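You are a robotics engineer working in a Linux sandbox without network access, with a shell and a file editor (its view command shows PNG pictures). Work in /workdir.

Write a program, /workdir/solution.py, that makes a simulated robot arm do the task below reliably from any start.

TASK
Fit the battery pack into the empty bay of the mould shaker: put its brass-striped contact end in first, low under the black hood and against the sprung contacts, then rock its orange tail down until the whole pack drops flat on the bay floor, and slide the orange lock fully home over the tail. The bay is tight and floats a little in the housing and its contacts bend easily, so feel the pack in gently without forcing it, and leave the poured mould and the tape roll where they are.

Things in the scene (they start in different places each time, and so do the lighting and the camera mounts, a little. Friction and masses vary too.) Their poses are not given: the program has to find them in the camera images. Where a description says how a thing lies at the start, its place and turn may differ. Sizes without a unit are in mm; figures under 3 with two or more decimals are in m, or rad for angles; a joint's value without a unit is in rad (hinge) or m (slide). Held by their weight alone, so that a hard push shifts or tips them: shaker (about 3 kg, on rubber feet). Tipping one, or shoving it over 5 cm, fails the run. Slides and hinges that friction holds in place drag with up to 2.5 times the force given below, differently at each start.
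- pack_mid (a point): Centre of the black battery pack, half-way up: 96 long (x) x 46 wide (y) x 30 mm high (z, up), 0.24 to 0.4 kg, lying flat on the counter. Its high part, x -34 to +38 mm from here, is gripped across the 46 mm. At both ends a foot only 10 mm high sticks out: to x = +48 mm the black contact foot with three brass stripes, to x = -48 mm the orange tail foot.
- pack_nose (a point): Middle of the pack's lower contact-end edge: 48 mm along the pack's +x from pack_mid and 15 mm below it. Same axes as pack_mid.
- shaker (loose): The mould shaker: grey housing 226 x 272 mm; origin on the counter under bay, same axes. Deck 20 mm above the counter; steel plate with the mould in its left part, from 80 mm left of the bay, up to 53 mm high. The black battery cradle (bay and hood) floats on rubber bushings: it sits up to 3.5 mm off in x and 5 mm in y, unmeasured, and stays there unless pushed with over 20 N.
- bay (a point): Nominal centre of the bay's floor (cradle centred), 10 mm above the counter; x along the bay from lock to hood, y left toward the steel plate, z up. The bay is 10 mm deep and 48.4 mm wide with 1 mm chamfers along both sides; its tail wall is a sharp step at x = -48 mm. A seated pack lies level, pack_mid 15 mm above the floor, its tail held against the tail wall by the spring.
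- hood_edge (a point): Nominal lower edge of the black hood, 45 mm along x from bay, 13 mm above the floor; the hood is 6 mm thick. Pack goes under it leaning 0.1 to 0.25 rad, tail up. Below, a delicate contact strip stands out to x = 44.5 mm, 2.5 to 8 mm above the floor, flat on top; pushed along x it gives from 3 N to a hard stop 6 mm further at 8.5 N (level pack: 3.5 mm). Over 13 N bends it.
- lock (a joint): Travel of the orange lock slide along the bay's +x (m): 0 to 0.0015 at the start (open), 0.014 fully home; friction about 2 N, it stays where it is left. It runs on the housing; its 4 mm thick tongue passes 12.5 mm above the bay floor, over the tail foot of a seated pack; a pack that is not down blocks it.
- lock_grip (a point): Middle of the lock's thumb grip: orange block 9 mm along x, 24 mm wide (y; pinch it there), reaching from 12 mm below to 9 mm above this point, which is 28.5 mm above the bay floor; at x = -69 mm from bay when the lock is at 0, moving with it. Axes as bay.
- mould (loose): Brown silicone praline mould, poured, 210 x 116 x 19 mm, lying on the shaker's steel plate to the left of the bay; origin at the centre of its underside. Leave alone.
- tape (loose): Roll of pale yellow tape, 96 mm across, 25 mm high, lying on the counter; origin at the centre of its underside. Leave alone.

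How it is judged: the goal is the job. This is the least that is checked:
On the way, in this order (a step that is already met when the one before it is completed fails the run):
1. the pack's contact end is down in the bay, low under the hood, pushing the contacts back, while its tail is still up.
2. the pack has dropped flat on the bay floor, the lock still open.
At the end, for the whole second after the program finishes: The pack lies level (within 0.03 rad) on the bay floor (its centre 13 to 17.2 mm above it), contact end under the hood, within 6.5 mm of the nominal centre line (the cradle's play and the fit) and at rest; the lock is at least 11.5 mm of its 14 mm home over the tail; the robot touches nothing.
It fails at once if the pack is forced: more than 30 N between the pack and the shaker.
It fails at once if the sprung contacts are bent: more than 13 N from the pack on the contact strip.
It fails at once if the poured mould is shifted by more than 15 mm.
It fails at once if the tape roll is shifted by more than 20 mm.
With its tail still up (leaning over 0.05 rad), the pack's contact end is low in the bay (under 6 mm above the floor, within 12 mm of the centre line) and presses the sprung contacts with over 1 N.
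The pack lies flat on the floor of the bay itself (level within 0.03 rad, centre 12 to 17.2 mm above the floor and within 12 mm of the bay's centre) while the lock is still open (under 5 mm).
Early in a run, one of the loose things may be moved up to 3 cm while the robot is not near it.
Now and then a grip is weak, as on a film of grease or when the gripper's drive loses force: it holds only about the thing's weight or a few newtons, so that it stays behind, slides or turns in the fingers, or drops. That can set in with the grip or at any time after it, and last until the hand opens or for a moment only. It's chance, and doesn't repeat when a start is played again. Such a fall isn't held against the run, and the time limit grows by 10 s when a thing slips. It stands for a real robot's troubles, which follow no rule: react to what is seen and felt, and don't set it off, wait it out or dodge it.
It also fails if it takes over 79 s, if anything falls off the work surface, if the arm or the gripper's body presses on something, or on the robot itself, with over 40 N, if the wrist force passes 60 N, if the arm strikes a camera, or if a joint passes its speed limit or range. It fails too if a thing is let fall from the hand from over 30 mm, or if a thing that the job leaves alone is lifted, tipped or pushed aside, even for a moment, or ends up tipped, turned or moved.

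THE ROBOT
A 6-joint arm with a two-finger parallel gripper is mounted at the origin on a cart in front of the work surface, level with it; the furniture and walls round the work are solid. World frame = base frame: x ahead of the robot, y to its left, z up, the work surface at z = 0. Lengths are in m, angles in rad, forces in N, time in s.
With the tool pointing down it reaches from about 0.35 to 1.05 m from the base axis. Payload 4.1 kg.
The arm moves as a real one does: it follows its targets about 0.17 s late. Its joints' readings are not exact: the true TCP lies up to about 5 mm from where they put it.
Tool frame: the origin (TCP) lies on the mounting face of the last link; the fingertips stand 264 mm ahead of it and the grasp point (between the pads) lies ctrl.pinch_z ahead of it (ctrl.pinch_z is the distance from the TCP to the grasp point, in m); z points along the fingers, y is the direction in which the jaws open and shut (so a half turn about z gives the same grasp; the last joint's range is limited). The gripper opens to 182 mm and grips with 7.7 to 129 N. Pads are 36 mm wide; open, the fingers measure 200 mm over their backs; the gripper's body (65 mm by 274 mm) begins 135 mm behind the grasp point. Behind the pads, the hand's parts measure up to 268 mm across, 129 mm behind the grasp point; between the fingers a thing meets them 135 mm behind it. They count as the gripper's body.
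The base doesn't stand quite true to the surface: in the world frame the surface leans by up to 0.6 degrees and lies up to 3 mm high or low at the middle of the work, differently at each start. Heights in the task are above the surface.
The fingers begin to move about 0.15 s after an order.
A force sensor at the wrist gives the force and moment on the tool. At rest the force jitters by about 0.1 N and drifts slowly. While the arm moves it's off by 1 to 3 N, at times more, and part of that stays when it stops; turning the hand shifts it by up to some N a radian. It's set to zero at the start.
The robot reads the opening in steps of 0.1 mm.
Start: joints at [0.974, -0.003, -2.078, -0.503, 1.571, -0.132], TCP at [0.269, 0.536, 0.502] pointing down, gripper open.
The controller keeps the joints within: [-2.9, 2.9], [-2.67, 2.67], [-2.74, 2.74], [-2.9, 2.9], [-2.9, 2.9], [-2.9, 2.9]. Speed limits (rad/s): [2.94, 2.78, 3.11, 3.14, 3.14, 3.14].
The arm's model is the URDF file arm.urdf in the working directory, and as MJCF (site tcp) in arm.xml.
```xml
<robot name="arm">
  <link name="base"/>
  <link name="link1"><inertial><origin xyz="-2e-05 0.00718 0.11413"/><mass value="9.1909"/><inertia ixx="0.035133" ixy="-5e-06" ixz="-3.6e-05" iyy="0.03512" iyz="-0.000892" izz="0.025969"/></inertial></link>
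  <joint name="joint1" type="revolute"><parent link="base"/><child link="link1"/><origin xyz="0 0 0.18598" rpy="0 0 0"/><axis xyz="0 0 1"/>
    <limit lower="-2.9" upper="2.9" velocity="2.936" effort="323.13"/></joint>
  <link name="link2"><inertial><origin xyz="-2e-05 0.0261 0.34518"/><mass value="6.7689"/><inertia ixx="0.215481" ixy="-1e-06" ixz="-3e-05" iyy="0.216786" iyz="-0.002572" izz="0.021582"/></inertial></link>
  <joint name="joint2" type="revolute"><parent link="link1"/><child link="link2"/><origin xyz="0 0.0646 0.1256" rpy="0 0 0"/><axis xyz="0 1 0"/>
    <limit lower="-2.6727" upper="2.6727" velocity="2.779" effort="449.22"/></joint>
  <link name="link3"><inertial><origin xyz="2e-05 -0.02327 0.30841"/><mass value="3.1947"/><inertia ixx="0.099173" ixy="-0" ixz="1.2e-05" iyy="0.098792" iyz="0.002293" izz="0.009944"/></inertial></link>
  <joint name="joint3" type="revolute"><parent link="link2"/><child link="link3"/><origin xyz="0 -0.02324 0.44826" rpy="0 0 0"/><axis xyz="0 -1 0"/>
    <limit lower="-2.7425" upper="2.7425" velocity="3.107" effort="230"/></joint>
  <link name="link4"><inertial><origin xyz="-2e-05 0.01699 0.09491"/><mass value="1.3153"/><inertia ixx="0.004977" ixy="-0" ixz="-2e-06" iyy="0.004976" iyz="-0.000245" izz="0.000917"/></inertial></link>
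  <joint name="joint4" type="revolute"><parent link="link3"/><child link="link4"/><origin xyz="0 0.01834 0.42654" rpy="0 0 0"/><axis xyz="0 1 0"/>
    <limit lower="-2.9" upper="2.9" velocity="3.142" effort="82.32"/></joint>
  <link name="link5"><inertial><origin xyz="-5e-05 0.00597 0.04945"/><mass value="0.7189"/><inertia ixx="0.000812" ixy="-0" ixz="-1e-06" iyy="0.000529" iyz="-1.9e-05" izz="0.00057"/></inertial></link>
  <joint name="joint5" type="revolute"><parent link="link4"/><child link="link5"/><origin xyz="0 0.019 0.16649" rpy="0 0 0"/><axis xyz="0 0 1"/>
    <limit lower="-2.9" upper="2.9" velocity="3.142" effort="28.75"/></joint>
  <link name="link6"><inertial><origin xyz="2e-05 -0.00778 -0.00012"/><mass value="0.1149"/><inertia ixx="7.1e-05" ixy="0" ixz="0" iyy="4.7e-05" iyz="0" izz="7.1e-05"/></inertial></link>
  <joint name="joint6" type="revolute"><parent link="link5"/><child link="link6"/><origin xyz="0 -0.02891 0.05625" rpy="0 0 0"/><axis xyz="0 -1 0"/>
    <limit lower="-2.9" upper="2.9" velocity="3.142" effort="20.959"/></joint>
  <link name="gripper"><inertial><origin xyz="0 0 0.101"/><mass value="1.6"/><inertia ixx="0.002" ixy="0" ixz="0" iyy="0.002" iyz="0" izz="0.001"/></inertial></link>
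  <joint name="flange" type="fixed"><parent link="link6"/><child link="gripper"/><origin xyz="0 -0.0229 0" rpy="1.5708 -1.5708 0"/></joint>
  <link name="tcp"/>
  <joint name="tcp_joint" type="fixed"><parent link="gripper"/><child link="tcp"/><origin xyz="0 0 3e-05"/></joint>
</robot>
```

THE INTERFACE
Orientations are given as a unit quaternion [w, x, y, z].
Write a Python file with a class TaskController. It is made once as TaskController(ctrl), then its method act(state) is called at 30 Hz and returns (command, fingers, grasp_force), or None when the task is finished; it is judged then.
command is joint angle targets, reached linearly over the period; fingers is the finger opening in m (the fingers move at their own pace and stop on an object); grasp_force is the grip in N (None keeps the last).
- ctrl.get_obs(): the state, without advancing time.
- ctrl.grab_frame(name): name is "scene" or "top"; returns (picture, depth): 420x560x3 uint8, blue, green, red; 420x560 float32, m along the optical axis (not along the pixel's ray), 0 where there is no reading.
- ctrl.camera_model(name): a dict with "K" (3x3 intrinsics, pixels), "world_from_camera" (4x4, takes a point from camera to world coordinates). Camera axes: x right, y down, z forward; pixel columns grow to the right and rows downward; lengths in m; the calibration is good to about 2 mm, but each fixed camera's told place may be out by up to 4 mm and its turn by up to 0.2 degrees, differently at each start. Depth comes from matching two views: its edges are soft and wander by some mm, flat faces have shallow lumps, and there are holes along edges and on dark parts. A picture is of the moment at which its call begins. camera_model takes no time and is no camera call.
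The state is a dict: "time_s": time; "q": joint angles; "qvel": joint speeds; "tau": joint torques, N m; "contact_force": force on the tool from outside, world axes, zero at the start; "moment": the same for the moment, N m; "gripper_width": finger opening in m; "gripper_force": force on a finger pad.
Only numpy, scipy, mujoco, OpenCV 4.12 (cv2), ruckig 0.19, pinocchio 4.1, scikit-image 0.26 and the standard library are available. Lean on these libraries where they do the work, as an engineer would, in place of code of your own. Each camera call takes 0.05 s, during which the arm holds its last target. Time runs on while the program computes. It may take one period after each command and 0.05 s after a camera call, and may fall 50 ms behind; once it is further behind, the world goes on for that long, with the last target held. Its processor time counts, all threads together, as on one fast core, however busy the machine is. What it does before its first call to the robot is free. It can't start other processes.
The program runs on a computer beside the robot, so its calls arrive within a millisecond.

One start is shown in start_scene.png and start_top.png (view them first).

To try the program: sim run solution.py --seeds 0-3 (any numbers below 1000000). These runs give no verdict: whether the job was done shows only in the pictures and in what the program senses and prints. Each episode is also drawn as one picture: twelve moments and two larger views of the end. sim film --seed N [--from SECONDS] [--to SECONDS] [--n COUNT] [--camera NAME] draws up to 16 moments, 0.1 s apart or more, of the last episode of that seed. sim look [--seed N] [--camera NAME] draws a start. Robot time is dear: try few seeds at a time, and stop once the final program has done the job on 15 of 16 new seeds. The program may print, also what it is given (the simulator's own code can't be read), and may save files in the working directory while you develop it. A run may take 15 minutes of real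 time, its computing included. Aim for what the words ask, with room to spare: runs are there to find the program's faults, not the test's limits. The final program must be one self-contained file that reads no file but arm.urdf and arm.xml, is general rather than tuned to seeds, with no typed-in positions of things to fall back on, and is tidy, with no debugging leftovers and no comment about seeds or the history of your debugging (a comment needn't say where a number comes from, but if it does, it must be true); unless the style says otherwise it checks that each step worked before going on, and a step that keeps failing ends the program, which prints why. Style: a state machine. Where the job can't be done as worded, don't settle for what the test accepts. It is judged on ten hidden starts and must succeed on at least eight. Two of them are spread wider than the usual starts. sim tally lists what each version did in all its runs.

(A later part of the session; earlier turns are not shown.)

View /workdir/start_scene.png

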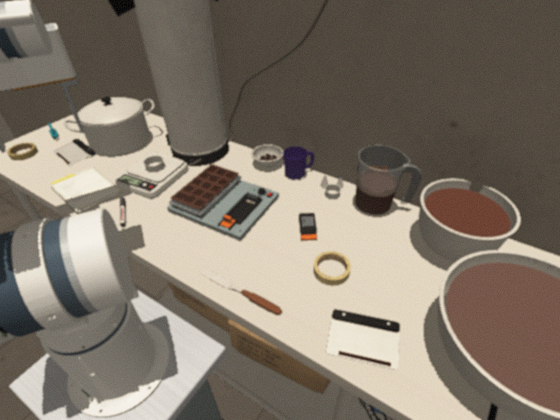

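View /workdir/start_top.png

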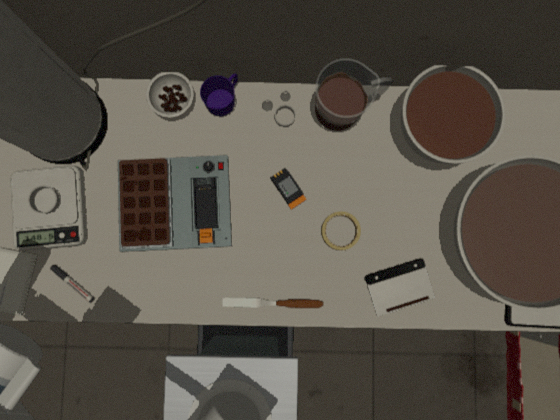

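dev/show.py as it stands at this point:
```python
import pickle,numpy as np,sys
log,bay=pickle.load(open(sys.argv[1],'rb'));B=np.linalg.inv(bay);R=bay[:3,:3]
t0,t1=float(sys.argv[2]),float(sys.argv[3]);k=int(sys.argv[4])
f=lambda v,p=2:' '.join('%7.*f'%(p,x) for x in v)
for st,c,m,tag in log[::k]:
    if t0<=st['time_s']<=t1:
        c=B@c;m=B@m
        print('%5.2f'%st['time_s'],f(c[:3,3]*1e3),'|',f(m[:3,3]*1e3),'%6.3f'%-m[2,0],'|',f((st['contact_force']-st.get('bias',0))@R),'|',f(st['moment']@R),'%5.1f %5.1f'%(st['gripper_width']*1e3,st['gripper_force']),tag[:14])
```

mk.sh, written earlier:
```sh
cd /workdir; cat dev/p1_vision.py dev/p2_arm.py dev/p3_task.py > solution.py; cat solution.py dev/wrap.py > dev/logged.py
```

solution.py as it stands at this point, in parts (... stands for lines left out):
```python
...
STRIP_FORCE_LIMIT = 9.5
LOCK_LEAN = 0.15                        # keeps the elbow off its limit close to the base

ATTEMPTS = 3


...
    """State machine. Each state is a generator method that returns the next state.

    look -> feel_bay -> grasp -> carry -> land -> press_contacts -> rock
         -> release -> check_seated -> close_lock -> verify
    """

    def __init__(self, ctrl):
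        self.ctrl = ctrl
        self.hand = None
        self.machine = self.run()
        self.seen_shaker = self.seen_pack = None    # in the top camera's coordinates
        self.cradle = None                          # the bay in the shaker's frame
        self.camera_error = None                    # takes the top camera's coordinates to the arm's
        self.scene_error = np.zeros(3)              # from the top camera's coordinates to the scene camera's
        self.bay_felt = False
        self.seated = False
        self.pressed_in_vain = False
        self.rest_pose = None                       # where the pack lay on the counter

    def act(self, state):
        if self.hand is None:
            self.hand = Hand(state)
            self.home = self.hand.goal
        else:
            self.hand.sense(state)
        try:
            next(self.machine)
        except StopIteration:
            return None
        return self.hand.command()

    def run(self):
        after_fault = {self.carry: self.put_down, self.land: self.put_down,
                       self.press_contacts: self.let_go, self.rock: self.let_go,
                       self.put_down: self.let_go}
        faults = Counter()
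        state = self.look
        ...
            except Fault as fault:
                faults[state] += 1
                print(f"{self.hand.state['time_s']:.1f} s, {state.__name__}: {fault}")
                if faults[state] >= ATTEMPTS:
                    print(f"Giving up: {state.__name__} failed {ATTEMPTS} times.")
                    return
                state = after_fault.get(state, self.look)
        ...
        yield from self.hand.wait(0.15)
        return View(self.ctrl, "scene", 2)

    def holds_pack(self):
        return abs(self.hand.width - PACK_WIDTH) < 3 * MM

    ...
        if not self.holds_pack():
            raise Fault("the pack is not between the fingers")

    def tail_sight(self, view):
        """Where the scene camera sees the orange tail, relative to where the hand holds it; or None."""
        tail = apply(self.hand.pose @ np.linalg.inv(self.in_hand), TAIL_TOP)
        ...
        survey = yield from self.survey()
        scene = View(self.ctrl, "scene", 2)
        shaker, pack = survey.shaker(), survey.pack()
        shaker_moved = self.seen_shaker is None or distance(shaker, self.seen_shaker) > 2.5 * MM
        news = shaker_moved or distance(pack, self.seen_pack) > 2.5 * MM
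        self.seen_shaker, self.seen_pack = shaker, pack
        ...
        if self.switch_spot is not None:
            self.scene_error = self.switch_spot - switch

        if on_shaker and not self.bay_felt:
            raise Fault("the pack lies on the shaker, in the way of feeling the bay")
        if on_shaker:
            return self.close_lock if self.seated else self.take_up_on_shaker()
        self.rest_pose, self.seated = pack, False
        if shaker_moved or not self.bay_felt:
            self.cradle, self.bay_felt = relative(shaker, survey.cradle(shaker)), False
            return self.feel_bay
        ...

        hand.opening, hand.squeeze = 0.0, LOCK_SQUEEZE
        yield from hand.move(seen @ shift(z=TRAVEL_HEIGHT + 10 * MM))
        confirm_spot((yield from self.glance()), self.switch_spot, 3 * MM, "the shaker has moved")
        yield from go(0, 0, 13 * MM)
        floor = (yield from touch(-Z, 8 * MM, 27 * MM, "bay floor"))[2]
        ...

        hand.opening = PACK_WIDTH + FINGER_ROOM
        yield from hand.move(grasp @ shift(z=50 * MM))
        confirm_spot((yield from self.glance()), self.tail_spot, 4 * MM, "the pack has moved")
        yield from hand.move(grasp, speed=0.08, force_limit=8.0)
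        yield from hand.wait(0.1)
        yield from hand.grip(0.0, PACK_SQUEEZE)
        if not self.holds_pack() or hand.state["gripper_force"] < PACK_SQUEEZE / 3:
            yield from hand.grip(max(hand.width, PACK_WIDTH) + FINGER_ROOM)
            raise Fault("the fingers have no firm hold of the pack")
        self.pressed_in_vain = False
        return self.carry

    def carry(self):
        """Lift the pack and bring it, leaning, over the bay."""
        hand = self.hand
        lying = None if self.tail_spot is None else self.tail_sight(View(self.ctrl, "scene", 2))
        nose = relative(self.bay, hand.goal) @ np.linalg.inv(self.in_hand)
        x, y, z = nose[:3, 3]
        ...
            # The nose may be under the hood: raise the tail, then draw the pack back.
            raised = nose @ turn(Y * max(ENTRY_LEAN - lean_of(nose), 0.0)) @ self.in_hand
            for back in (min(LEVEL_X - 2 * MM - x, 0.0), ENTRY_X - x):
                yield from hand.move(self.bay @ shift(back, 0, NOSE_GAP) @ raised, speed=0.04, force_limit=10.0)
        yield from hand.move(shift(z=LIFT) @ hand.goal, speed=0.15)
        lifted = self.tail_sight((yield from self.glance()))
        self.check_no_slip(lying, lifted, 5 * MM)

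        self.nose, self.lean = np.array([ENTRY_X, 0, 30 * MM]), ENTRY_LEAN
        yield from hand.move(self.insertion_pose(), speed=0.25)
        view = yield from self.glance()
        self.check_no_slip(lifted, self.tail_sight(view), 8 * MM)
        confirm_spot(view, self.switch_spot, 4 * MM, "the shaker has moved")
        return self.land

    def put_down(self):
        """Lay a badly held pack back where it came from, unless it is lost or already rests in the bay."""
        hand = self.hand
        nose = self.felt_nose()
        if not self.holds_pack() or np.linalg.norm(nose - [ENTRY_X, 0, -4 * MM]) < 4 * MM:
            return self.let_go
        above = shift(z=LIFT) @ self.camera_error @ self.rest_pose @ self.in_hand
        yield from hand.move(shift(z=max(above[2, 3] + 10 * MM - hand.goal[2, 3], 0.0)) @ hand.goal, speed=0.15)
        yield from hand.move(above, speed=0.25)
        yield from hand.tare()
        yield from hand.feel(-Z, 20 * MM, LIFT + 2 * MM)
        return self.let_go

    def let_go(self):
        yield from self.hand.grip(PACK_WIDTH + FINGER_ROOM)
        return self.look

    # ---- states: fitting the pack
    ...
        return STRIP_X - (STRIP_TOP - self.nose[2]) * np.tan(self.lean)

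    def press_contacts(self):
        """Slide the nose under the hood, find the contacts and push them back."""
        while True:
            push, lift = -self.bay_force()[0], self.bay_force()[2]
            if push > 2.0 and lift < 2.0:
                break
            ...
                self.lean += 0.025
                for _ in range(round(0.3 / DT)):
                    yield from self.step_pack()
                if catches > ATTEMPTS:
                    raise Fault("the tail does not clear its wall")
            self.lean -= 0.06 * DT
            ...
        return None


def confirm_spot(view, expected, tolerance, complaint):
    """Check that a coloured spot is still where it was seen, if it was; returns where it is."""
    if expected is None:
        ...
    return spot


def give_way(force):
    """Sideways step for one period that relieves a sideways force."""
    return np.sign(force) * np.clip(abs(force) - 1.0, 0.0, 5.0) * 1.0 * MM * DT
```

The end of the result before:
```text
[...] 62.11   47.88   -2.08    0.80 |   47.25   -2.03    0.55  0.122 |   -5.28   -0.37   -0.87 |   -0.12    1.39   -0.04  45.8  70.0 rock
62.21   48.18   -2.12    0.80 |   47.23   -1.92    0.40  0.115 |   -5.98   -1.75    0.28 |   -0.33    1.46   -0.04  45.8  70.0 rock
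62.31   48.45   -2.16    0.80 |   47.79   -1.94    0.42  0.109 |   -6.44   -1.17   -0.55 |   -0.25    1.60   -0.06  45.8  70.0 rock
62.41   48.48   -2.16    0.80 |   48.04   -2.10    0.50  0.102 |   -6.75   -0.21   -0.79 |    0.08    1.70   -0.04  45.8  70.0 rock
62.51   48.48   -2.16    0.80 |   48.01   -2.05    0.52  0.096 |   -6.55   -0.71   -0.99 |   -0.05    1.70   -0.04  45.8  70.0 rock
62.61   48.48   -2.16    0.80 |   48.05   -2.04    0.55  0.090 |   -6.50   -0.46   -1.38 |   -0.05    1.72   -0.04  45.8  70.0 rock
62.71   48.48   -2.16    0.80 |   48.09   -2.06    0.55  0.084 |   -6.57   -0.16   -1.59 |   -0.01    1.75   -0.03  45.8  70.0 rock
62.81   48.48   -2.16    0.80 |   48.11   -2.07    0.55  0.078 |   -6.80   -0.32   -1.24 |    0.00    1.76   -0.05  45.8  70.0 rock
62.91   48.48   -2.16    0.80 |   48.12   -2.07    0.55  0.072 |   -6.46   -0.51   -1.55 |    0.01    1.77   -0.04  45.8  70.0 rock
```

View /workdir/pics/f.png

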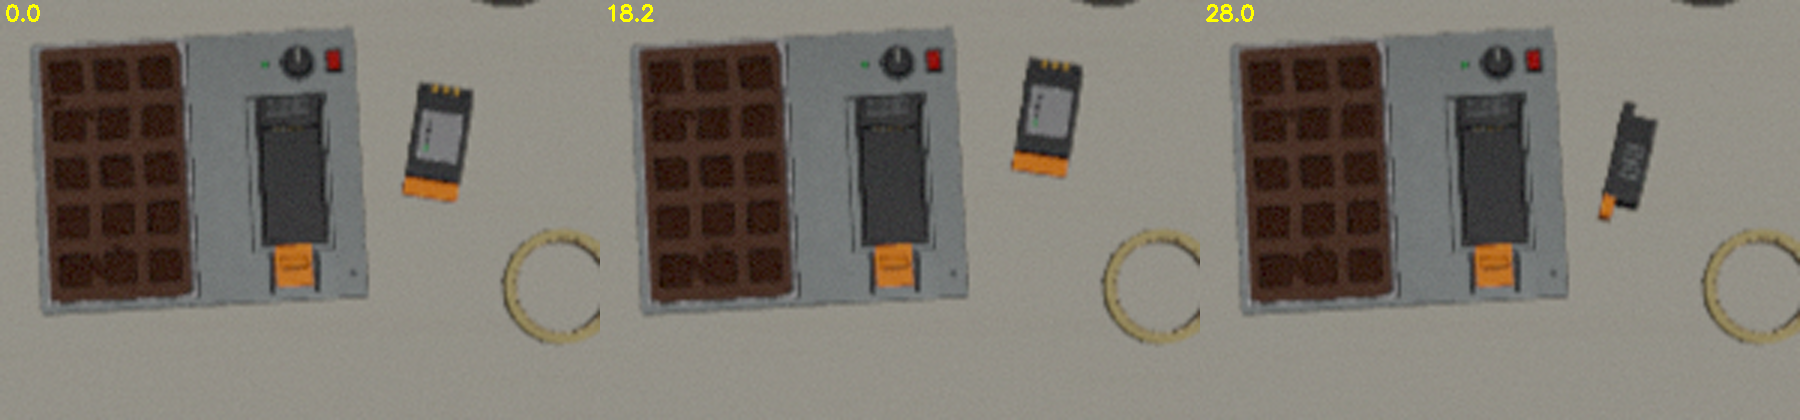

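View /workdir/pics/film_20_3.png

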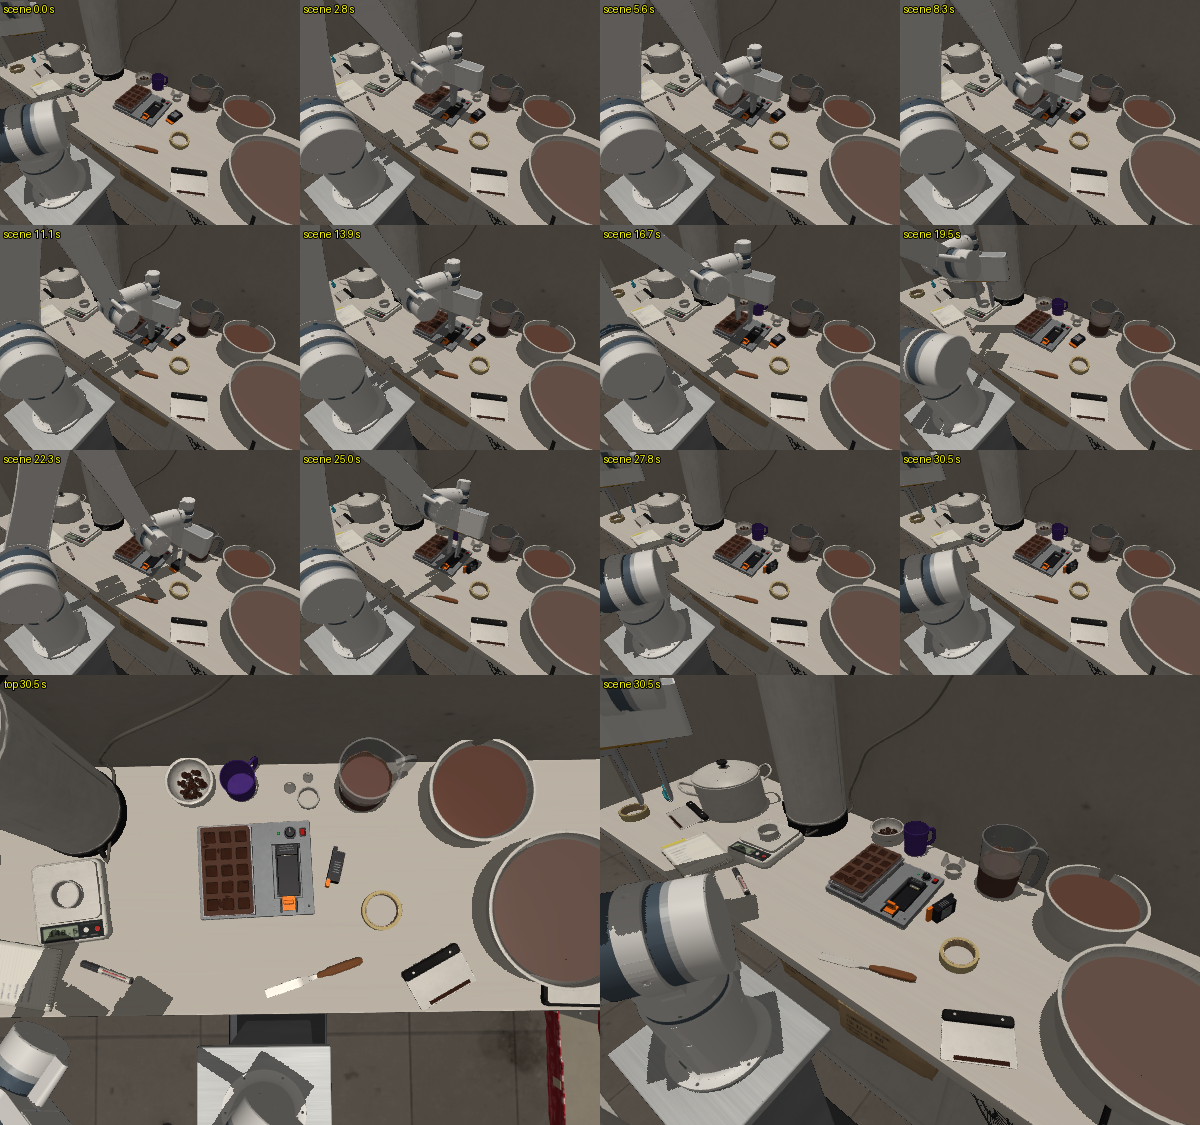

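```bash
cd /workdir; python dev/show.py data/run_412462.pkl 20.9 24.4 3 | cut -c1-140;python dev/show.py data/run_412462.pkl 37.0 38.3 2 | cut -c1-140; python - <<'E'
import pickle,glob,numpy as np
for f in sorted(glob.glob('data/run_*')):
    log,_=pickle.load(open(f,'rb'))
    for tag in('carry','land','press_contacts','rock'):
        g=[l[0]['gripper_force'] for l in log if l[3]==tag]
        if g:print(f,tag,np.percentile(g,[0,5,50,100]).round(1))
E
```

```text
20.92   -2.22 -219.15    5.05 |   -2.46 -218.30    5.21  0.000 |   -0.97   -0.93   -1.15 |    0.06    0.03   -0.01  60.0   0.0 grasp
21.02   -2.22 -219.15    4.98 |   -2.16 -218.46    4.68 -0.001 |   -0.28   -0.65    0.45 |    0.04   -0.02   -0.01  60.0   0.0 grasp
21.12   -2.22 -219.15    4.98 |   -2.14 -218.47    4.70 -0.001 |   -0.71   -0.45    0.26 |    0.07    0.02   -0.01  60.0   0.0 grasp
21.22   -2.22 -219.15    4.98 |   -2.14 -218.47    4.70 -0.001 |   -0.60   -0.49    0.27 |    0.06    0.02   -0.01  60.0   0.0 grasp
21.32   -2.22 -219.15    4.98 |   -2.14 -218.47    4.70 -0.001 |   -0.71   -0.69    0.29 |    0.05    0.01   -0.01  54.5   0.0 grasp
21.42   -2.22 -219.15    5.00 |   -2.11 -218.55    4.74 -0.001 |   -0.42   -0.37    0.16 |    0.08   -0.06    0.01  45.8  70.0 carry
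21.62   -2.23 -219.16    6.04 |   -2.09 -218.58    4.88 -0.001 |   -0.88   -0.45   -3.71 |    0.08    0.05    0.02  45.8  48.1 carry
21.72   -2.27 -219.17   10.62 |   -3.54 -217.75    5.26  0.002 |   -1.36   -0.11   -5.20 |    0.12    0.11   -0.01  45.8  46.5 carry
21.82   -2.34 -219.19   19.34 |   -4.01 -217.52   10.35  0.003 |   -0.98   -0.23   -4.93 |    0.07    0.05   -0.01  45.8  46.5 carry
21.92   -2.42 -219.22   29.78 |   -3.48 -217.89   20.49  0.002 |   -0.96   -0.72   -2.95 |    0.03   -0.03   -0.01  45.8  46.5 carry
22.02   -2.49 -219.24   39.25 |   -3.52 -217.94   31.34  0.001 |   -0.20    0.92   -2.84 |    0.07    0.05   -0.01  45.8  46.5 carry
22.12   -2.54 -219.25   45.11 |   -2.83 -218.40   41.04 -0.000 |   -1.04   -0.17   -2.99 |    0.08    0.04   -0.02  45.8  46.5 carry
22.22   -2.55 -219.26   46.88 |   -1.48 -219.21   46.92 -0.002 |    0.48   -0.24   -2.57 |    0.03   -0.06   -0.01  45.8  46.5 carry
22.32   -2.56 -219.26   46.98 |   -1.87 -219.00   47.39 -0.001 |   -0.48   -0.36   -3.58 |    0.10    0.03   -0.01  45.8  46.5 carry
22.42   -2.56 -219.26   46.98 |   -1.87 -218.99   47.39 -0.001 |   -0.29   -0.27   -3.37 |    0.06    0.00   -0.01  45.8  46.5 carry
22.62   -2.57 -218.26   47.02 |   -1.87 -219.00   47.39 -0.001 |   -0.57   -0.17   -3.28 |    0.07    0.02   -0.02  45.8  46.5 carry
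22.72   -2.64 -211.26   47.28 |   -2.56 -218.23   47.06  0.002 |   -0.90   -3.46   -2.56 |   -0.29    0.03   -0.02  45.8  46.5 carry
22.82   -2.84 -194.05   47.91 |   -3.22 -209.07   46.84  0.011 |   -2.10   -2.48   -3.09 |   -0.18   -0.01    0.00  45.8  46.5 carry
22.92   -3.10 -170.34   48.79 |   -3.41 -190.76   47.69  0.030 |   -0.16   -3.08   -3.66 |   -0.19   -0.08   -0.01  45.8  46.5 carry
23.02   -3.38 -145.36   49.71 |   -4.02 -164.56   48.39  0.055 |   -1.66    1.59   -3.89 |    0.16   -0.04   -0.03  45.8  46.5 carry
23.12   -3.66 -120.37   50.63 |   -3.21 -139.29   50.23  0.078 |   -1.26   -0.95   -3.82 |    0.10   -0.24   -0.02  45.8  46.5 carry
23.22   -3.93  -95.39   51.55 |   -3.50 -114.28   51.24  0.104 |    0.38    1.52   -3.30 |    0.10   -0.28   -0.02  45.8  46.5 carry
23.32   -4.21  -70.41   52.47 |   -3.91  -89.28   52.10  0.129 |    0.79   -0.21   -3.63 |    0.11   -0.35   -0.02  45.8  46.5 carry
23.42   -4.49  -45.44   53.39 |   -4.32  -64.71   52.99  0.154 |    0.01    0.25   -3.27 |   -0.01   -0.40   -0.02  45.8  46.5 carry
23.52   -4.75  -22.27   54.25 |   -4.47  -39.37   54.06  0.178 |   -0.54    0.28   -2.94 |    0.13   -0.46   -0.04  45.8  46.5 carry
23.62   -4.92   -6.40   54.84 |   -4.30  -16.83   55.17  0.200 |    0.17    1.58   -3.80 |    0.32   -0.57   -0.08  45.8  46.5 carry
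23.72   -4.99   -0.59   55.05 |   -4.21   -2.57   55.54  0.213 |    0.84    2.12   -2.64 |    0.39   -0.62   -0.11  45.8  46.5 carry
23.82   -5.00    0.05   55.07 |   -3.85    1.79   55.46  0.217 |    0.96    1.58   -2.94 |    0.30   -0.67   -0.08  45.8  46.5 carry
23.92   -5.00    0.05   55.07 |   -4.07    1.32   55.32  0.217 |    1.18   -0.02   -2.97 |    0.14   -0.69   -0.06  45.8  46.5 carry
24.12   38.59    0.04   29.90 |   38.50   -0.61   29.85  0.218 |    0.12    0.13   -2.87 |    0.08   -0.60   -0.04  45.8  46.5 land
24.22   38.59    0.04   28.73 |   38.51   -0.84   29.85  0.218 |   -0.20   -2.10   -2.88 |   -0.33   -0.56    0.05  45.8  46.5 land
24.32   38.59    0.04   26.04 |   39.16    0.31   28.61  0.216 |    0.63    0.68   -2.16 |    0.12   -0.66   -0.05  45.8  46.5 land
37.03   -1.63   -0.48   22.64 |   -1.73   -0.22   22.62  0.154 |    0.18    0.14    3.29 |    0.08   -0.27   -0.03  60.0   0.0 grasp
37.10   -1.63   -0.48   22.64 |   -1.73   -0.22   22.62  0.154 |    0.33   -0.04    3.15 |    0.08   -0.28   -0.03  60.0   0.0 grasp
37.17   -1.63   -0.48   22.64 |   -1.73   -0.22   22.62  0.154 |    0.07   -0.03    3.24 |    0.08   -0.28   -0.03  60.0   0.0 grasp
37.23   -1.63   -0.48   22.64 |   -1.73   -0.22   22.62  0.154 |    0.00    0.06    3.36 |    0.08   -0.27   -0.03  59.0   0.0 grasp
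37.30   -1.63   -0.48   22.64 |   -1.73   -0.48   22.65  0.154 |   -0.63   -1.38    4.98 |   -0.31   -0.03   -0.02  48.2   0.9 grasp
37.37   -1.63   -0.48   22.65 |   -1.75   -1.46   22.72  0.155 |    2.21   -2.54    7.89 |   -0.65   -0.71    0.04  45.8  69.9 carry
37.43   -1.61   -0.48   22.70 |   -1.75   -1.41   22.72  0.154 |    1.80   -4.49    7.69 |   -1.27   -0.64    0.16  45.8  70.0 carry
37.50   -1.52   -0.48   22.90 |   -1.72   -1.41   22.76  0.155 |    0.44   -5.01    5.40 |   -1.37   -0.34    0.14  45.8  69.9 carry
37.57   -1.36   -0.48   23.29 |   -1.67   -1.41   22.94  0.158 |   -0.57   -4.51    2.24 |   -1.32   -0.35    0.10  45.8  69.9 carry
37.63   -1.16   -0.48   23.78 |   -1.61   -1.40   23.30  0.164 |    0.56   -4.19    1.29 |   -1.21   -0.67    0.12  45.8  69.9 carry
37.70   -0.95   -0.48   24.28 |   -1.40   -1.42   23.72  0.173 |    0.29   -3.75    1.50 |   -1.09   -0.52    0.10  45.8  69.9 carry
37.77   -0.73   -0.48   24.79 |   -1.21   -1.35   24.17  0.182 |    0.46   -5.39    1.30 |   -1.62   -0.40    0.16  45.8  69.9 carry
37.83   -0.52   -0.48   25.29 |   -1.07   -1.36   24.68  0.191 |   -0.81   -5.22    0.69 |   -1.52   -0.38    0.17  45.8  69.9 carry
37.90   -0.32   -0.48   25.76 |   -0.93   -1.38   25.17  0.200 |   -1.11   -5.65   -0.65 |   -1.50   -0.33    0.16  45.8  69.9 carry
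37.97   -0.17   -0.48   26.12 |   -0.77   -1.35   25.65  0.208 |   -1.21   -5.33   -1.14 |   -1.53   -0.22    0.18  45.8  69.9 carry
38.03   -0.60   -1.26   26.04 |   -0.60   -1.26   26.02  0.215 |   -2.43   -7.17   -1.71 |   -2.20    0.09    0.28  45.8  69.9 put_down
38.10   -0.60   -1.26   26.40 |   -0.47   -1.25   26.17  0.218 |   -3.51   -8.04    0.24 |   -2.26    0.51    0.31  45.8  69.9 put_down
38.17   -0.61   -1.26   27.77 |   -0.76   -1.33   25.96  0.217 |    0.05   -4.32    0.34 |   -1.19   -0.85    0.11  45.8  69.9 put_down
38.23   -0.63   -1.27   30.75 |   -0.56   -1.37   26.90  0.216 |    0.41   -4.79   -1.00 |   -1.28   -0.63    0.13  45.8  69.9 put_down
38.30   -0.67   -1.28   35.22 |   -1.49   -1.27   29.11  0.217 |   -0.31   -4.67   -2.97 |   -1.26   -0.71    0.09  45.8  69.9 put_down
data/run_378516.pkl carry [69.9 69.9 69.9 70. ]
data/run_378516.pkl land [70. 70. 70. 70.]
data/run_378516.pkl press_contacts [70. 70. 70. 70.]
data/run_378516.pkl rock [ 0.  52.5 70.  70. ]
data/run_384761.pkl carry [69.9 69.9 69.9 70. ]
data/run_384761.pkl land [69.9 69.9 70.  70. ]
data/run_384761.pkl press_contacts [69.9 69.9 70.  70. ]
data/run_384761.pkl rock [ 0.  69.9 69.9 70. ]
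data/run_388963.pkl carry [ 0.  0. 70. 70.]
data/run_400673.pkl carry [ 0.   0.  54.9 70. ]
data/run_400673.pkl land [70. 70. 70. 70.]
data/run_400673.pkl press_contacts [70. 70. 70. 70.]
data/run_400673.pkl rock [70. 70. 70. 70.]
data/run_412462.pkl carry [46.5 46.5 69.9 70. ]
data/run_412462.pkl land [46.5 46.5 46.5 70. ]
data/run_412462.pkl press_contacts [46.5 46.5 70.  70. ]
data/run_412462.pkl rock [46.5 70.  70.  70. ]
data/run_413968.pkl carry [26.1 69.8 69.8 70. ]
data/run_413968.pkl land [ 0.  69.8 69.8 70. ]
data/run_413968.pkl press_contacts [69.8 69.8 69.8 69.8]
data/run_413968.pkl rock [69.8 69.8 69.8 69.8]
```

```bash
cd /workdir; python - <<'E'
exec(open('dev/ed.py').read())
T='dev/p3_task.py'
between(T,'    def __init__(self, ctrl)','    def act(','''    def __init__(self, ctrl):
        self.ctrl = ctrl
        self.hand = self.home = None
        self.machine = self.run()

        # What the top camera saw, in its own idea of the world.
        self.seen_shaker = self.seen_pack = None
        self.rest_pose = None               # the pack's last place on the counter
        self.cradle = None                  # the bay in the shaker's frame
        self.lock_travel = None
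        self.camera_error = None            # from the top camera's world to the arm's

        # The scene camera watches one coloured spot each on the shaker and the pack.
        self.spots = {}
        self.alarm = None                   # whose spot seemed to have moved
        self.false_alarms = set()
        self.scene_error = np.zeros(3)      # from the top camera's world to the scene camera's

        # The held pack.
        self.in_hand = GRASP                # the hand in the frame of the nose
        self.grasp_height = None
        self.nose = self.lean = None        # wanted place of the nose in the bay, and lean

        self.bay_felt = self.seated = self.pressed_in_vain = False

''')
between(T,'        shaker_moved = self.seen','        if on_shaker and not','''        first = self.seen_shaker is None
        moved = {"shaker": first or distance(shaker, self.seen_shaker) > 2.5 * MM,
                 "pack": first or distance(pack, self.seen_pack) > 2.5 * MM}
        self.seen_shaker, self.seen_pack = shaker, pack
        self.lock_travel = survey.lock_travel(shaker)
        on_shaker = self.over_housing(apply(pack, PACK_TOP), 15 * MM)

        if self.alarm and not moved[self.alarm]:
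            self.false_alarms.add(self.alarm)
        switch = apply(shaker, SWITCH_TOP)
        self.alarm = None
        self.spots = {"shaker": scene.spot(switch),
                      "pack": None if on_shaker else scene.spot(apply(pack, TAIL_TOP))}
        if first and self.spots["shaker"] is not None:
            self.scene_error = self.spots["shaker"] - switch

''')
between(T,'def confirm_spot','def give_way','')
sub(T,[('if shaker_moved or not','if moved["shaker"] or not'),
('''    def holds_pack(self):''','''    def check_unmoved(self, view, name):
        before = self.spots[name]
        if before is None or name in self.false_alarms:
            return
        spot = view.spot(before)
        if spot is None or np.linalg.norm(spot - before) > 3.5 * MM:
            self.alarm = name
            raise Fault(f"the {name} has moved")

    def holds_pack(self):'''),
('''    def tail_sight(self''','''    def check_firm(self):
        if self.hand.state["gripper_force"] < 0.75 * PACK_SQUEEZE:
            raise Fault("the grip is weak")

    def tail_sight(self'''),
('confirm_spot((yield from self.glance()), self.switch_spot, 3 * MM, "the shaker has moved")','self.check_unmoved((yield from self.glance()), "shaker")'),
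('confirm_spot((yield from self.glance()), self.tail_spot, 4 * MM, "the pack has moved")','self.check_unmoved((yield from self.glance()), "pack")'),
('confirm_spot(view, self.switch_spot, 4 * MM, "the shaker has moved")','self.check_unmoved(view, "shaker")'),
('self.tail_spot is None else self.tail_sight','self.spots["pack"] is None else self.tail_sight'),
('''        if not self.holds_pack() or hand.state["gripper_force"] < PACK_SQUEEZE / 3:
            yield from hand.grip(max(hand.width, PACK_WIDTH) + FINGER_ROOM)
            raise Fault("the fingers have no firm hold of the pack")
''','''        yield from hand.wait(0.1)
        self.check_hold()
        self.check_firm()
'''),
('''        after_fault = {self.carry: self.put_down, self.land: self.put_down,
                       self.press_contacts: self.let_go, self.rock: self.let_go,
                       self.put_down: self.let_go}''','''        after_fault = {self.grasp: self.let_go, self.carry: self.put_down, self.land: self.put_down,
                       self.press_contacts: self.let_go, self.rock: self.let_go, self.put_down: self.let_go}'''),
('''        yield from self.hand.grip(PACK_WIDTH + FINGER_ROOM)
        return self.look''','''        if self.hand.opening < PACK_WIDTH:
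            yield from self.hand.grip(max(self.hand.width, PACK_WIDTH) + FINGER_ROOM)
        return self.look'''),
('''        self.check_no_slip(lying, lifted, 5 * MM)
''','''        self.check_no_slip(lying, lifted, 5 * MM)
        self.check_firm()
'''),
('speed=0.04, force_limit=10.0','speed=0.04, force_limit=12.0'),
('''        nose = self.felt_nose()
        if not self.holds_pack() or np.linalg.norm(nose - [ENTRY_X, 0, -4 * MM]) < 4 * MM:''','''        x, y, z = self.felt_nose()
        if not self.holds_pack() or (abs(x - ENTRY_X) < 15 * MM and abs(y) < 5 * MM and z < 3 * MM):'''),
('20 * MM, LIFT + 2 * MM','14 * MM, LIFT + 2 * MM'),
('''push them back."""
''','''push them back."""
        self.check_firm()
'''),
('''                if faults[state] >= ATTEMPTS:
                    print(f"Giving up: {state.__name__} failed {ATTEMPTS} times.")''','''                if faults[state] > RETRIES:
                    print(f"Giving up: {state.__name__} failed {faults[state]} times.")'''),
('catches > ATTEMPTS','catches > RETRIES'),('ATTEMPTS = 3','RETRIES = 3'),
('''         -> release -> check_seated -> close_lock -> verify
''','''         -> release -> (check_seated, if in doubt) -> close_lock -> verify

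    A fault leads back to look, by way of put_down and let_go if the pack is held.
'''),
])
E
sh dev/mk.sh; sed -n '/^# ------.* task/,$p' solution.py; awk 'length>120' solution.py; wc -l solution.py
```

```text
# -------------------------------------------------------------------- task

PAD_HALF_WIDTH = 18 * MM
CLOSED_FINGERS = 18 * MM                # thickness of both fingertips together
GRASP = shift(-48 * MM, 0, 15 * MM)     # the hand in the frame of the pack's nose
PACK_SQUEEZE, LOCK_SQUEEZE = 70.0, 20.0
FINGER_ROOM = 14 * MM                   # opening beyond a thing's width
FINGERTIP_CORNERS = np.array([(x, y, 0) for x in (-18, 18) for y in (-39, 39)]) * MM
TRAVEL_HEIGHT = 55 * MM                 # above the bay floor; clears the lock's grip
LIFT = 42 * MM                          # the carried pack clears tape, deck and hood

ENTRY_LEAN = 0.22
ENTRY_X = 38.5 * MM                     # the nose comes down short of hood and contacts
NOSE_GAP = 0.8 * MM                     # the nose glides this far above the floor
COMPRESSION = 4.7 * MM                  # of the contacts' 6 mm; the tail then clears its wall
LEVEL_X = 48.5 * MM                     # the nose once the tail is inside the bay
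TAIL_INSIDE_LEAN = 0.06
STRIP_FORCE_LIMIT = 9.5
LOCK_LEAN = 0.15                        # keeps the elbow off its limit close to the base

RETRIES = 3


class TaskController:
    """State machine. Each state is a generator method that returns the next state.

    look -> feel_bay -> grasp -> carry -> land -> press_contacts -> rock
         -> release -> (check_seated, if in doubt) -> close_lock -> verify

    A fault leads back to look, by way of put_down and let_go if the pack is held.
    """

    def __init__(self, ctrl):
        self.ctrl = ctrl
        self.hand = self.home = None
        self.machine = self.run()

        # What the top camera saw, in its own idea of the world.
        self.seen_shaker = self.seen_pack = None
        self.rest_pose = None               # the pack's last place on the counter
        self.cradle = None                  # the bay in the shaker's frame
        self.lock_travel = None
        self.camera_error = None            # from the top camera's world to the arm's

        # The scene camera watches one coloured spot each on the shaker and the pack.
        self.spots = {}
        self.alarm = None                   # whose spot seemed to have moved
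        self.false_alarms = set()
        self.scene_error = np.zeros(3)      # from the top camera's world to the scene camera's

        # The held pack.
        self.in_hand = GRASP                # the hand in the frame of the nose
        self.grasp_height = None
        self.nose = self.lean = None        # wanted place of the nose in the bay, and lean

        self.bay_felt = self.seated = self.pressed_in_vain = False

    def act(self, state):
        if self.hand is None:
            self.hand = Hand(state)
            self.home = self.hand.goal
        else:
            self.hand.sense(state)
        try:
            next(self.machine)
        except StopIteration:
            return None
        return self.hand.command()

    def run(self):
        after_fault = {self.grasp: self.let_go, self.carry: self.put_down, self.land: self.put_down,
                       self.press_contacts: self.let_go, self.rock: self.let_go, self.put_down: self.let_go}
        faults = Counter()
        state = self.look
        while state is not None:
            try:
                state = yield from state()
            except Fault as fault:
                faults[state] += 1
                print(f"{self.hand.state['time_s']:.1f} s, {state.__name__}: {fault}")
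                if faults[state] > RETRIES:
                    print(f"Giving up: {state.__name__} failed {faults[state]} times.")
                    return
                state = after_fault.get(state, self.look)
        print("The pack is seated and the lock is home.")

    # ---- seeing

    @property
    def shaker(self):
        return self.camera_error @ self.seen_shaker

    @property
    def bay(self):
        return self.shaker @ self.cradle

    def survey(self):
        """Take the arm out of the top camera's way and look."""
        hand = self.hand
        if distance(hand.goal, self.home) > 0.01:
            rise = max(0.1 - hand.goal[2, 3], 0.0)
            yield from hand.move(shift(z=rise) @ hand.goal)
            yield from hand.move(self.home)
            yield from hand.wait(0.15)
        return Survey(View(self.ctrl, "top", 3))

    def glance(self):
        """Let the hand settle and take a view from the scene camera."""
        yield from self.hand.wait(0.15)
        return View(self.ctrl, "scene", 2)

    def check_unmoved(self, view, name):
        before = self.spots[name]
        if before is None or name in self.false_alarms:
            return
        spot = view.spot(before)
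        if spot is None or np.linalg.norm(spot - before) > 3.5 * MM:
            self.alarm = name
            raise Fault(f"the {name} has moved")

    def holds_pack(self):
        return abs(self.hand.width - PACK_WIDTH) < 3 * MM

    def check_hold(self):
        if not self.holds_pack():
            raise Fault("the pack is not between the fingers")

    def check_firm(self):
        if self.hand.state["gripper_force"] < 0.75 * PACK_SQUEEZE:
            raise Fault("the grip is weak")

    def tail_sight(self, view):
        """Where the scene camera sees the orange tail, relative to where the hand holds it; or None."""
        tail = apply(self.hand.pose @ np.linalg.inv(self.in_hand), TAIL_TOP)
        spot = view.spot(tail + self.scene_error - self.camera_error[:3, 3])
        return None if spot is None else spot - tail

    def check_no_slip(self, before, after, tolerance):
        self.check_hold()
        if before is not None and (after is None or np.linalg.norm(after - before) > tolerance):
            raise Fault("the pack slipped in the fingers")

    # ---- states: finding things

    def look(self):
        """Find shaker and pack, and choose where to take up the job."""
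        survey = yield from self.survey()
        scene = View(self.ctrl, "scene", 2)
        shaker, pack = survey.shaker(), survey.pack()
        first = self.seen_shaker is None
        moved = {"shaker": first or distance(shaker, self.seen_shaker) > 2.5 * MM,
                 "pack": first or distance(pack, self.seen_pack) > 2.5 * MM}
        self.seen_shaker, self.seen_pack = shaker, pack
        self.lock_travel = survey.lock_travel(shaker)
        on_shaker = self.over_housing(apply(pack, PACK_TOP), 15 * MM)

        if self.alarm and not moved[self.alarm]:
            self.false_alarms.add(self.alarm)
        switch = apply(shaker, SWITCH_TOP)
        self.alarm = None
        self.spots = {"shaker": scene.spot(switch),
                      "pack": None if on_shaker else scene.spot(apply(pack, TAIL_TOP))}
        if first and self.spots["shaker"] is not None:
            self.scene_error = self.spots["shaker"] - switch

        if on_shaker and not self.bay_felt:
            raise Fault("the pack lies on the shaker, in the way of feeling the bay")
        if on_shaker:
            return self.close_lock if self.seated else self.take_up_on_shaker()
        self.rest_pose, self.seated = pack, False
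        if moved["shaker"] or not self.bay_felt:
            self.cradle, self.bay_felt = relative(shaker, survey.cradle(shaker)), False
            return self.feel_bay
        return self.grasp

    def over_housing(self, seen_point, margin):
        offset = apply(np.linalg.inv(self.seen_shaker), seen_point)[:2] - HOUSING_MIDDLE
        return np.all(np.abs(offset) < HOUSING_SIZE / 2 + margin)

    def take_up_on_shaker(self):
        """The next state for a pack left or dropped on the shaker; steadies its rough tilt from depth."""
        seen_bay = self.seen_shaker @ self.cradle
        pack = relative(seen_bay, self.seen_pack)
        top = apply(pack, PACK_TOP)
        rise = top[2] - PACK_HEIGHT
        yaw, lean, roll = Rotation.from_matrix(pack[:3, :3]).as_euler("ZYX")
        if abs(top[1]) < 4 * MM and abs(yaw) < 0.08 and abs(roll) < 0.16 \
                and -12 * MM < top[0] < 10 * MM and rise < 11 * MM:
            if rise < 3 * MM and not self.pressed_in_vain:
                return self.check_seated
            # Its nose is on the floor and its tail on the tail wall or the lock's tongue.
            yaw, roll, top[1] = 0.0, 0.0, np.clip(top[1], -0.5 * MM, 0.5 * MM)
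            lean = np.clip(rise / -PACK_TOP[0], 0.0, 0.18)
            top[2] = PACK_HEIGHT - lean * PACK_TOP[0]
        else:
            lean, roll = lean * (abs(lean) > 0.06), roll * (abs(roll) > 0.12)
        self.seen_pack = seen_bay @ shift(*top) @ turn(Z * yaw) @ turn(Y * lean) @ turn(X * roll) @ shift(*-PACK_TOP)
        return self.grasp

    def feel_bay(self):
        """Touch floor, side walls and tail wall with the closed fingertips."""
        hand, seen = self.hand, self.seen_shaker @ self.cradle

        def touch(axis, speed, distance, name):
            yield from hand.tare()
            point = yield from hand.feel(seen[:3, :3] @ axis, speed, distance)
            if point is None:
                raise Fault(f"found no {name}")
            return apply(np.linalg.inv(seen), point)

        def go(x, y, z):
            return hand.move(seen @ shift(x, y, z), speed=0.15, force_limit=20.0)

        hand.opening, hand.squeeze = 0.0, LOCK_SQUEEZE
        yield from hand.move(seen @ shift(z=TRAVEL_HEIGHT + 10 * MM))
        self.check_unmoved((yield from self.glance()), "shaker")
        yield from go(0, 0, 13 * MM)
        floor = (yield from touch(-Z, 8 * MM, 27 * MM, "bay floor"))[2]
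        height = floor + 3.5 * MM
        yield from go(0, 0, height)
        left = (yield from touch(Y, 9 * MM, 30 * MM, "left wall"))[1]
        yield from go(0, left - 26 * MM, height)
        right = (yield from touch(-Y, 6 * MM, 14 * MM, "right wall"))[1]
        if abs(left - right + CLOSED_FINGERS - BAY_WIDTH) > 2.5 * MM:
            raise Fault("the walls felt are not those of the bay")
        centre = (left + right) / 2
        yield from go(-15 * MM, centre, height)
        tail = (yield from touch(-X, 9 * MM, 30 * MM, "tail wall"))[0]
        yield from go(tail + 4 * MM, centre, height)
        felt = seen @ shift(tail - PAD_HALF_WIDTH - TAIL_WALL_X, centre, floor)
        self.camera_error = shift(*(felt[:3, 3] - seen[:3, 3]))
        self.bay_felt = True
        yield from hand.move(felt @ shift(-15 * MM, 0, TRAVEL_HEIGHT))
        return self.grasp

    # ---- states: fetching the pack

    def grasp(self):
        hand = self.hand
        # Beside the housing, a finger has to stay above the deck.
        deck = self.seen_shaker[2, 3] + 12.5 * MM
        corners = apply(self.seen_pack @ GRASP, FINGERTIP_CORNERS)
        extra = max([deck - corner[2] for corner in corners if self.over_housing(corner, 3 * MM)] + [0.0])
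        self.in_hand = GRASP @ shift(z=min(extra, 8 * MM))
        grasp = self.camera_error @ self.seen_pack @ self.in_hand

        hand.opening = PACK_WIDTH + FINGER_ROOM
        yield from hand.move(grasp @ shift(z=50 * MM))
        self.check_unmoved((yield from self.glance()), "pack")
        yield from hand.move(grasp, speed=0.08, force_limit=8.0)
        yield from hand.wait(0.1)
        yield from hand.grip(0.0, PACK_SQUEEZE)
        yield from hand.wait(0.1)
        self.check_hold()
        self.check_firm()
        self.pressed_in_vain = False
        return self.carry

    def carry(self):
        """Lift the pack and bring it, leaning, over the bay."""
        hand = self.hand
        lying = None if self.spots["pack"] is None else self.tail_sight(View(self.ctrl, "scene", 2))
        nose = relative(self.bay, hand.goal) @ np.linalg.inv(self.in_hand)
        x, y, z = nose[:3, 3]
        if ENTRY_X < x < LEVEL_X + 5 * MM and abs(y) < 5 * MM and abs(z) < 6 * MM:
            # The nose may be under the hood: raise the tail, then draw the pack back.
            raised = nose @ turn(Y * max(ENTRY_LEAN - lean_of(nose), 0.0)) @ self.in_hand
            for back in (min(LEVEL_X - 2 * MM - x, 0.0), ENTRY_X - x):
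                yield from hand.move(self.bay @ shift(back, 0, NOSE_GAP) @ raised, speed=0.04, force_limit=12.0)
        yield from hand.move(shift(z=LIFT) @ hand.goal, speed=0.15)
        lifted = self.tail_sight((yield from self.glance()))
        self.check_no_slip(lying, lifted, 5 * MM)
        self.check_firm()

        self.nose, self.lean = np.array([ENTRY_X, 0, 30 * MM]), ENTRY_LEAN
        yield from hand.move(self.insertion_pose(), speed=0.25)
        view = yield from self.glance()
        self.check_no_slip(lifted, self.tail_sight(view), 8 * MM)
        self.check_unmoved(view, "shaker")
        return self.land

    def put_down(self):
        """Lay a badly held pack back where it came from, unless it is lost or already rests in the bay."""
        hand = self.hand
        x, y, z = self.felt_nose()
        if not self.holds_pack() or (abs(x - ENTRY_X) < 15 * MM and abs(y) < 5 * MM and z < 3 * MM):
            return self.let_go
        above = shift(z=LIFT) @ self.camera_error @ self.rest_pose @ self.in_hand
        yield from hand.move(shift(z=max(above[2, 3] + 10 * MM - hand.goal[2, 3], 0.0)) @ hand.goal, speed=0.15)
        yield from hand.move(above, speed=0.25)
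        yield from hand.tare()
        yield from hand.feel(-Z, 14 * MM, LIFT + 2 * MM)
        return self.let_go

    def let_go(self):
        if self.hand.opening < PACK_WIDTH:
            yield from self.hand.grip(max(self.hand.width, PACK_WIDTH) + FINGER_ROOM)
        return self.look

    # ---- states: fitting the pack

    def insertion_pose(self):
        return self.bay @ shift(*self.nose) @ turn(Y * self.lean) @ self.in_hand

    def felt_nose(self):
        return (relative(self.bay, self.hand.pose) @ np.linalg.inv(self.in_hand))[:3, 3]

    def bay_force(self, samples=2):
        return self.hand.force(samples) @ self.bay[:3, :3]

    def correct_nose(self, error):
        """The nose turned out to be `error` short of where it was thought to be."""
        self.in_hand = turn(-Y * self.lean) @ shift(*error) @ turn(Y * self.lean) @ self.in_hand
        self.nose = self.nose - error

    def step_pack(self):
        """One period of the insertion; the pack gives way to a push from either side wall."""
        self.nose[1] += give_way(self.bay_force()[1])
        self.hand.aim(self.insertion_pose())
        yield
        self.check_hold()

    def land(self):
        """Lower the nose between the side walls onto the floor."""
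        self.grasp_height = self.in_hand[2, 3]
        self.nose[2] = 14 * MM
        yield from self.hand.move(self.insertion_pose(), speed=0.03, force_limit=5.0)
        yield from self.hand.tare()
        sidesteps, blocked_for = [2.5 * MM, -2.5 * MM], 0.0
        while True:
            support, height = self.bay_force(1)[2], self.felt_nose()[2]
            if support > 2.0 and height < 4 * MM:
                break
            if height < -4 * MM:
                raise Fault("the nose found no floor")
            blocked_for += DT * (support > 2.0)
            if blocked_for > 0.8:
                if not sidesteps:
                    self.bay_felt = False
                    raise Fault("the nose does not enter the bay")
                self.nose[2] = height + 2 * MM
                yield from self.hand.move(self.insertion_pose())
                self.nose[1] = sidesteps.pop()
                yield from self.hand.move(self.insertion_pose())
                blocked_for = 0.0
            speed = 9 * MM if height > 3.5 * MM else 4 * MM
            self.nose[2] -= speed * DT * np.clip(1 - support / 3.0, -1, 1)
            yield from self.step_pack()
        self.correct_nose(Z * height)
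        self.nose[2] = NOSE_GAP
        for _ in range(round(0.3 / DT)):
            yield from self.step_pack()
        return self.press_contacts

    def strip_x(self):
        """Where the nose is when its leaning end face meets the contact strip."""
        return STRIP_X - (STRIP_TOP - self.nose[2]) * np.tan(self.lean)

    def press_contacts(self):
        """Slide the nose under the hood, find the contacts and push them back."""
        self.check_firm()
        while True:
            push, lift = -self.bay_force()[0], self.bay_force()[2]
            if push > 2.0 and lift < 2.0:
                break
            if self.nose[0] > self.strip_x() + 6 * MM or self.nose[2] > NOSE_GAP + 1.5 * MM:
                raise Fault("the nose found no contacts")
            self.nose += (Z * 2 * MM if lift > 2.0 else X * 5 * MM) * DT
            yield from self.step_pack()
        self.correct_nose(X * (self.felt_nose()[0] - self.strip_x()))
        while self.nose[0] < self.strip_x() + COMPRESSION - 1 * MM:
            if -self.bay_force(1)[0] > STRIP_FORCE_LIMIT:
                self.nose[0] = self.felt_nose()[0] - 1 * MM
                yield from self.step_pack()
                raise Fault("the nose met something hard")
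            self.nose[0] += 4 * MM * DT
            yield from self.step_pack()
        if -self.bay_force(4)[0] < 3.5:
            raise Fault("the pack gives way in the fingers")
        return self.rock

    def rock(self):
        """Turn the pack about its nose, past lock and tail wall, and set it on the floor."""
        extra, catches, least_push = 0.0, 0, np.inf
        while self.lean > 0:
            push, lift = -self.bay_force(6)[0], self.bay_force(1)[2]
            if self.lean < ENTRY_LEAN - 0.04:
                least_push = min(least_push, push)
            if self.lean > TAIL_INSIDE_LEAN and push < 3.0:
                raise Fault("the pack gives way in the fingers")
            if -self.bay_force(1)[0] > STRIP_FORCE_LIMIT:
                extra -= 6 * MM * DT
            if self.lean < TAIL_INSIDE_LEAN and lift > 4.0:
                self.lean += 0.01
                yield from self.step_pack()
                break
            if lift > 6.0:
                # The tail has come down on its wall: lift it off and press the nose in further.
                catches, extra = catches + 1, extra + 0.8 * MM
                self.lean += 0.025
                for _ in range(round(0.3 / DT)):
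                    yield from self.step_pack()
                if catches > RETRIES:
                    raise Fault("the tail does not clear its wall")
            self.lean -= 0.06 * DT
            wanted_x = min(self.strip_x() + COMPRESSION, LEVEL_X) + extra
            self.nose[0] += np.clip(wanted_x - self.nose[0], -6 * MM * DT, 3 * MM * DT)
            yield from self.step_pack()
        while self.bay_force(1)[2] < 3.5 and self.nose[2] > -3 * MM:
            self.nose[2] -= 3 * MM * DT
            yield from self.step_pack()
        # A pack that stayed put in the fingers meets the floor at the height at which it was gripped.
        hand_height = relative(self.bay, self.hand.pose)[2, 3]
        self.seated = abs(hand_height - self.grasp_height) < 1.2 * MM and least_push > 4.8 and not catches
        return self.release

    def release(self):
        hand = self.hand
        yield from hand.grip(PACK_WIDTH + FINGER_ROOM)
        yield from hand.move(self.bay @ shift(-18 * MM, 0, PACK_HEIGHT + 12 * MM), speed=0.15)
        return self.close_lock if self.seated else self.check_seated

    def check_seated(self):
        """Press on the pack near its tail: that seats it and measures its height."""
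        hand, bay = self.hand, self.bay
        above = bay @ shift(-18 * MM, 0, PACK_HEIGHT + 10 * MM)
        if hand.goal[2, 3] > above[2, 3] + 0.05:
            yield from hand.move(above @ shift(z=30 * MM))
        yield from hand.move(above, speed=0.08, force_limit=6.0)
        yield from hand.grip(0.0, LOCK_SQUEEZE)
        yield from hand.tare()
        touch = yield from hand.feel(-bay[:3, 2], 4 * MM, 14 * MM, threshold=3.0)
        yield from hand.move(above @ shift(z=4 * MM), speed=0.15, force_limit=25.0)
        if touch is None or abs(apply(np.linalg.inv(bay), touch)[2] - PACK_HEIGHT) > 1.8 * MM:
            self.pressed_in_vain = True
            raise Fault("the pack does not lie on the bay floor")
        self.seated = True
        return self.close_lock

    # ---- states: locking

    def close_lock(self):
        hand, shaker = self.hand, self.shaker
        along, across = shaker[:3, 0], shaker[:3, 1]
        pinch = shaker @ shift(*LOCK_GRIP) @ shift(self.lock_travel - 8 * MM, 0, -4 * MM) @ turn(Y * LOCK_LEAN)

        def step(advance):
            hand.aim(shift(*(along * advance + across * give_way(hand.force(2) @ across))) @ hand.goal)
            yield

        hand.opening, hand.squeeze = LOCK_WIDTH + FINGER_ROOM, LOCK_SQUEEZE
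        yield from hand.move(shift(z=23 * MM) @ pinch)
        yield from hand.move(pinch, speed=0.08, force_limit=8.0)
        yield from hand.tare()
        while hand.opening > LOCK_WIDTH - 6 * MM:
            hand.opening -= 25 * MM * DT
            yield from step(0.0)
        hand.opening = 0.0
        for _ in range(round(0.3 / DT)):
            yield from step(0.0)
        pinched = abs(hand.width - LOCK_WIDTH) < 3 * MM

        start, to_go, drags, stopped = hand.pose[:3, 3], LOCK_TRAVEL - self.lock_travel, [], False
        while pinched and not stopped and (hand.goal[:3, 3] - start) @ along < to_go + 5 * MM:
            left = to_go - (hand.pose[:3, 3] - start) @ along
            yield from step((12 * MM if left > 4 * MM else 4 * MM) * DT)
            drag = -hand.force() @ along
            if left > 4 * MM:
                drags.append(drag)
            stopped = drag > (np.median(drags) + 2.5 if left < 4 * MM and len(drags) > 5 else 8.0)
        hand.aim(shift(*along * ((hand.pose[:3, 3] - hand.goal[:3, 3]) @ along)) @ hand.goal)
        yield from hand.grip(LOCK_WIDTH + FINGER_ROOM)
        if not pinched:
            raise Fault("the fingers missed the lock")
        if not stopped:
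            raise Fault("the lock slipped in the fingers")
        if left > 4 * MM:
            self.seated = False
            raise Fault("the lock is blocked")
        return self.verify

    def verify(self):
        survey = yield from self.survey()
        self.seen_shaker = survey.shaker()
        pack = relative(self.seen_shaker @ self.cradle, survey.pack())
        if np.linalg.norm(apply(pack, PACK_TOP) - Z * PACK_HEIGHT) > 6 * MM:
            self.seated = False
            raise Fault("the pack is not down in the bay")
        if survey.lock_travel(self.seen_shaker) < LOCK_TRAVEL - 2 * MM:
            raise Fault("the lock is not home")
        return None


def give_way(force):
    """Sideways step for one period that relieves a sideways force."""
    return np.sign(force) * np.clip(abs(force) - 1.0, 0.0, 5.0) * 1.0 * MM * DT
1030 solution.py
```

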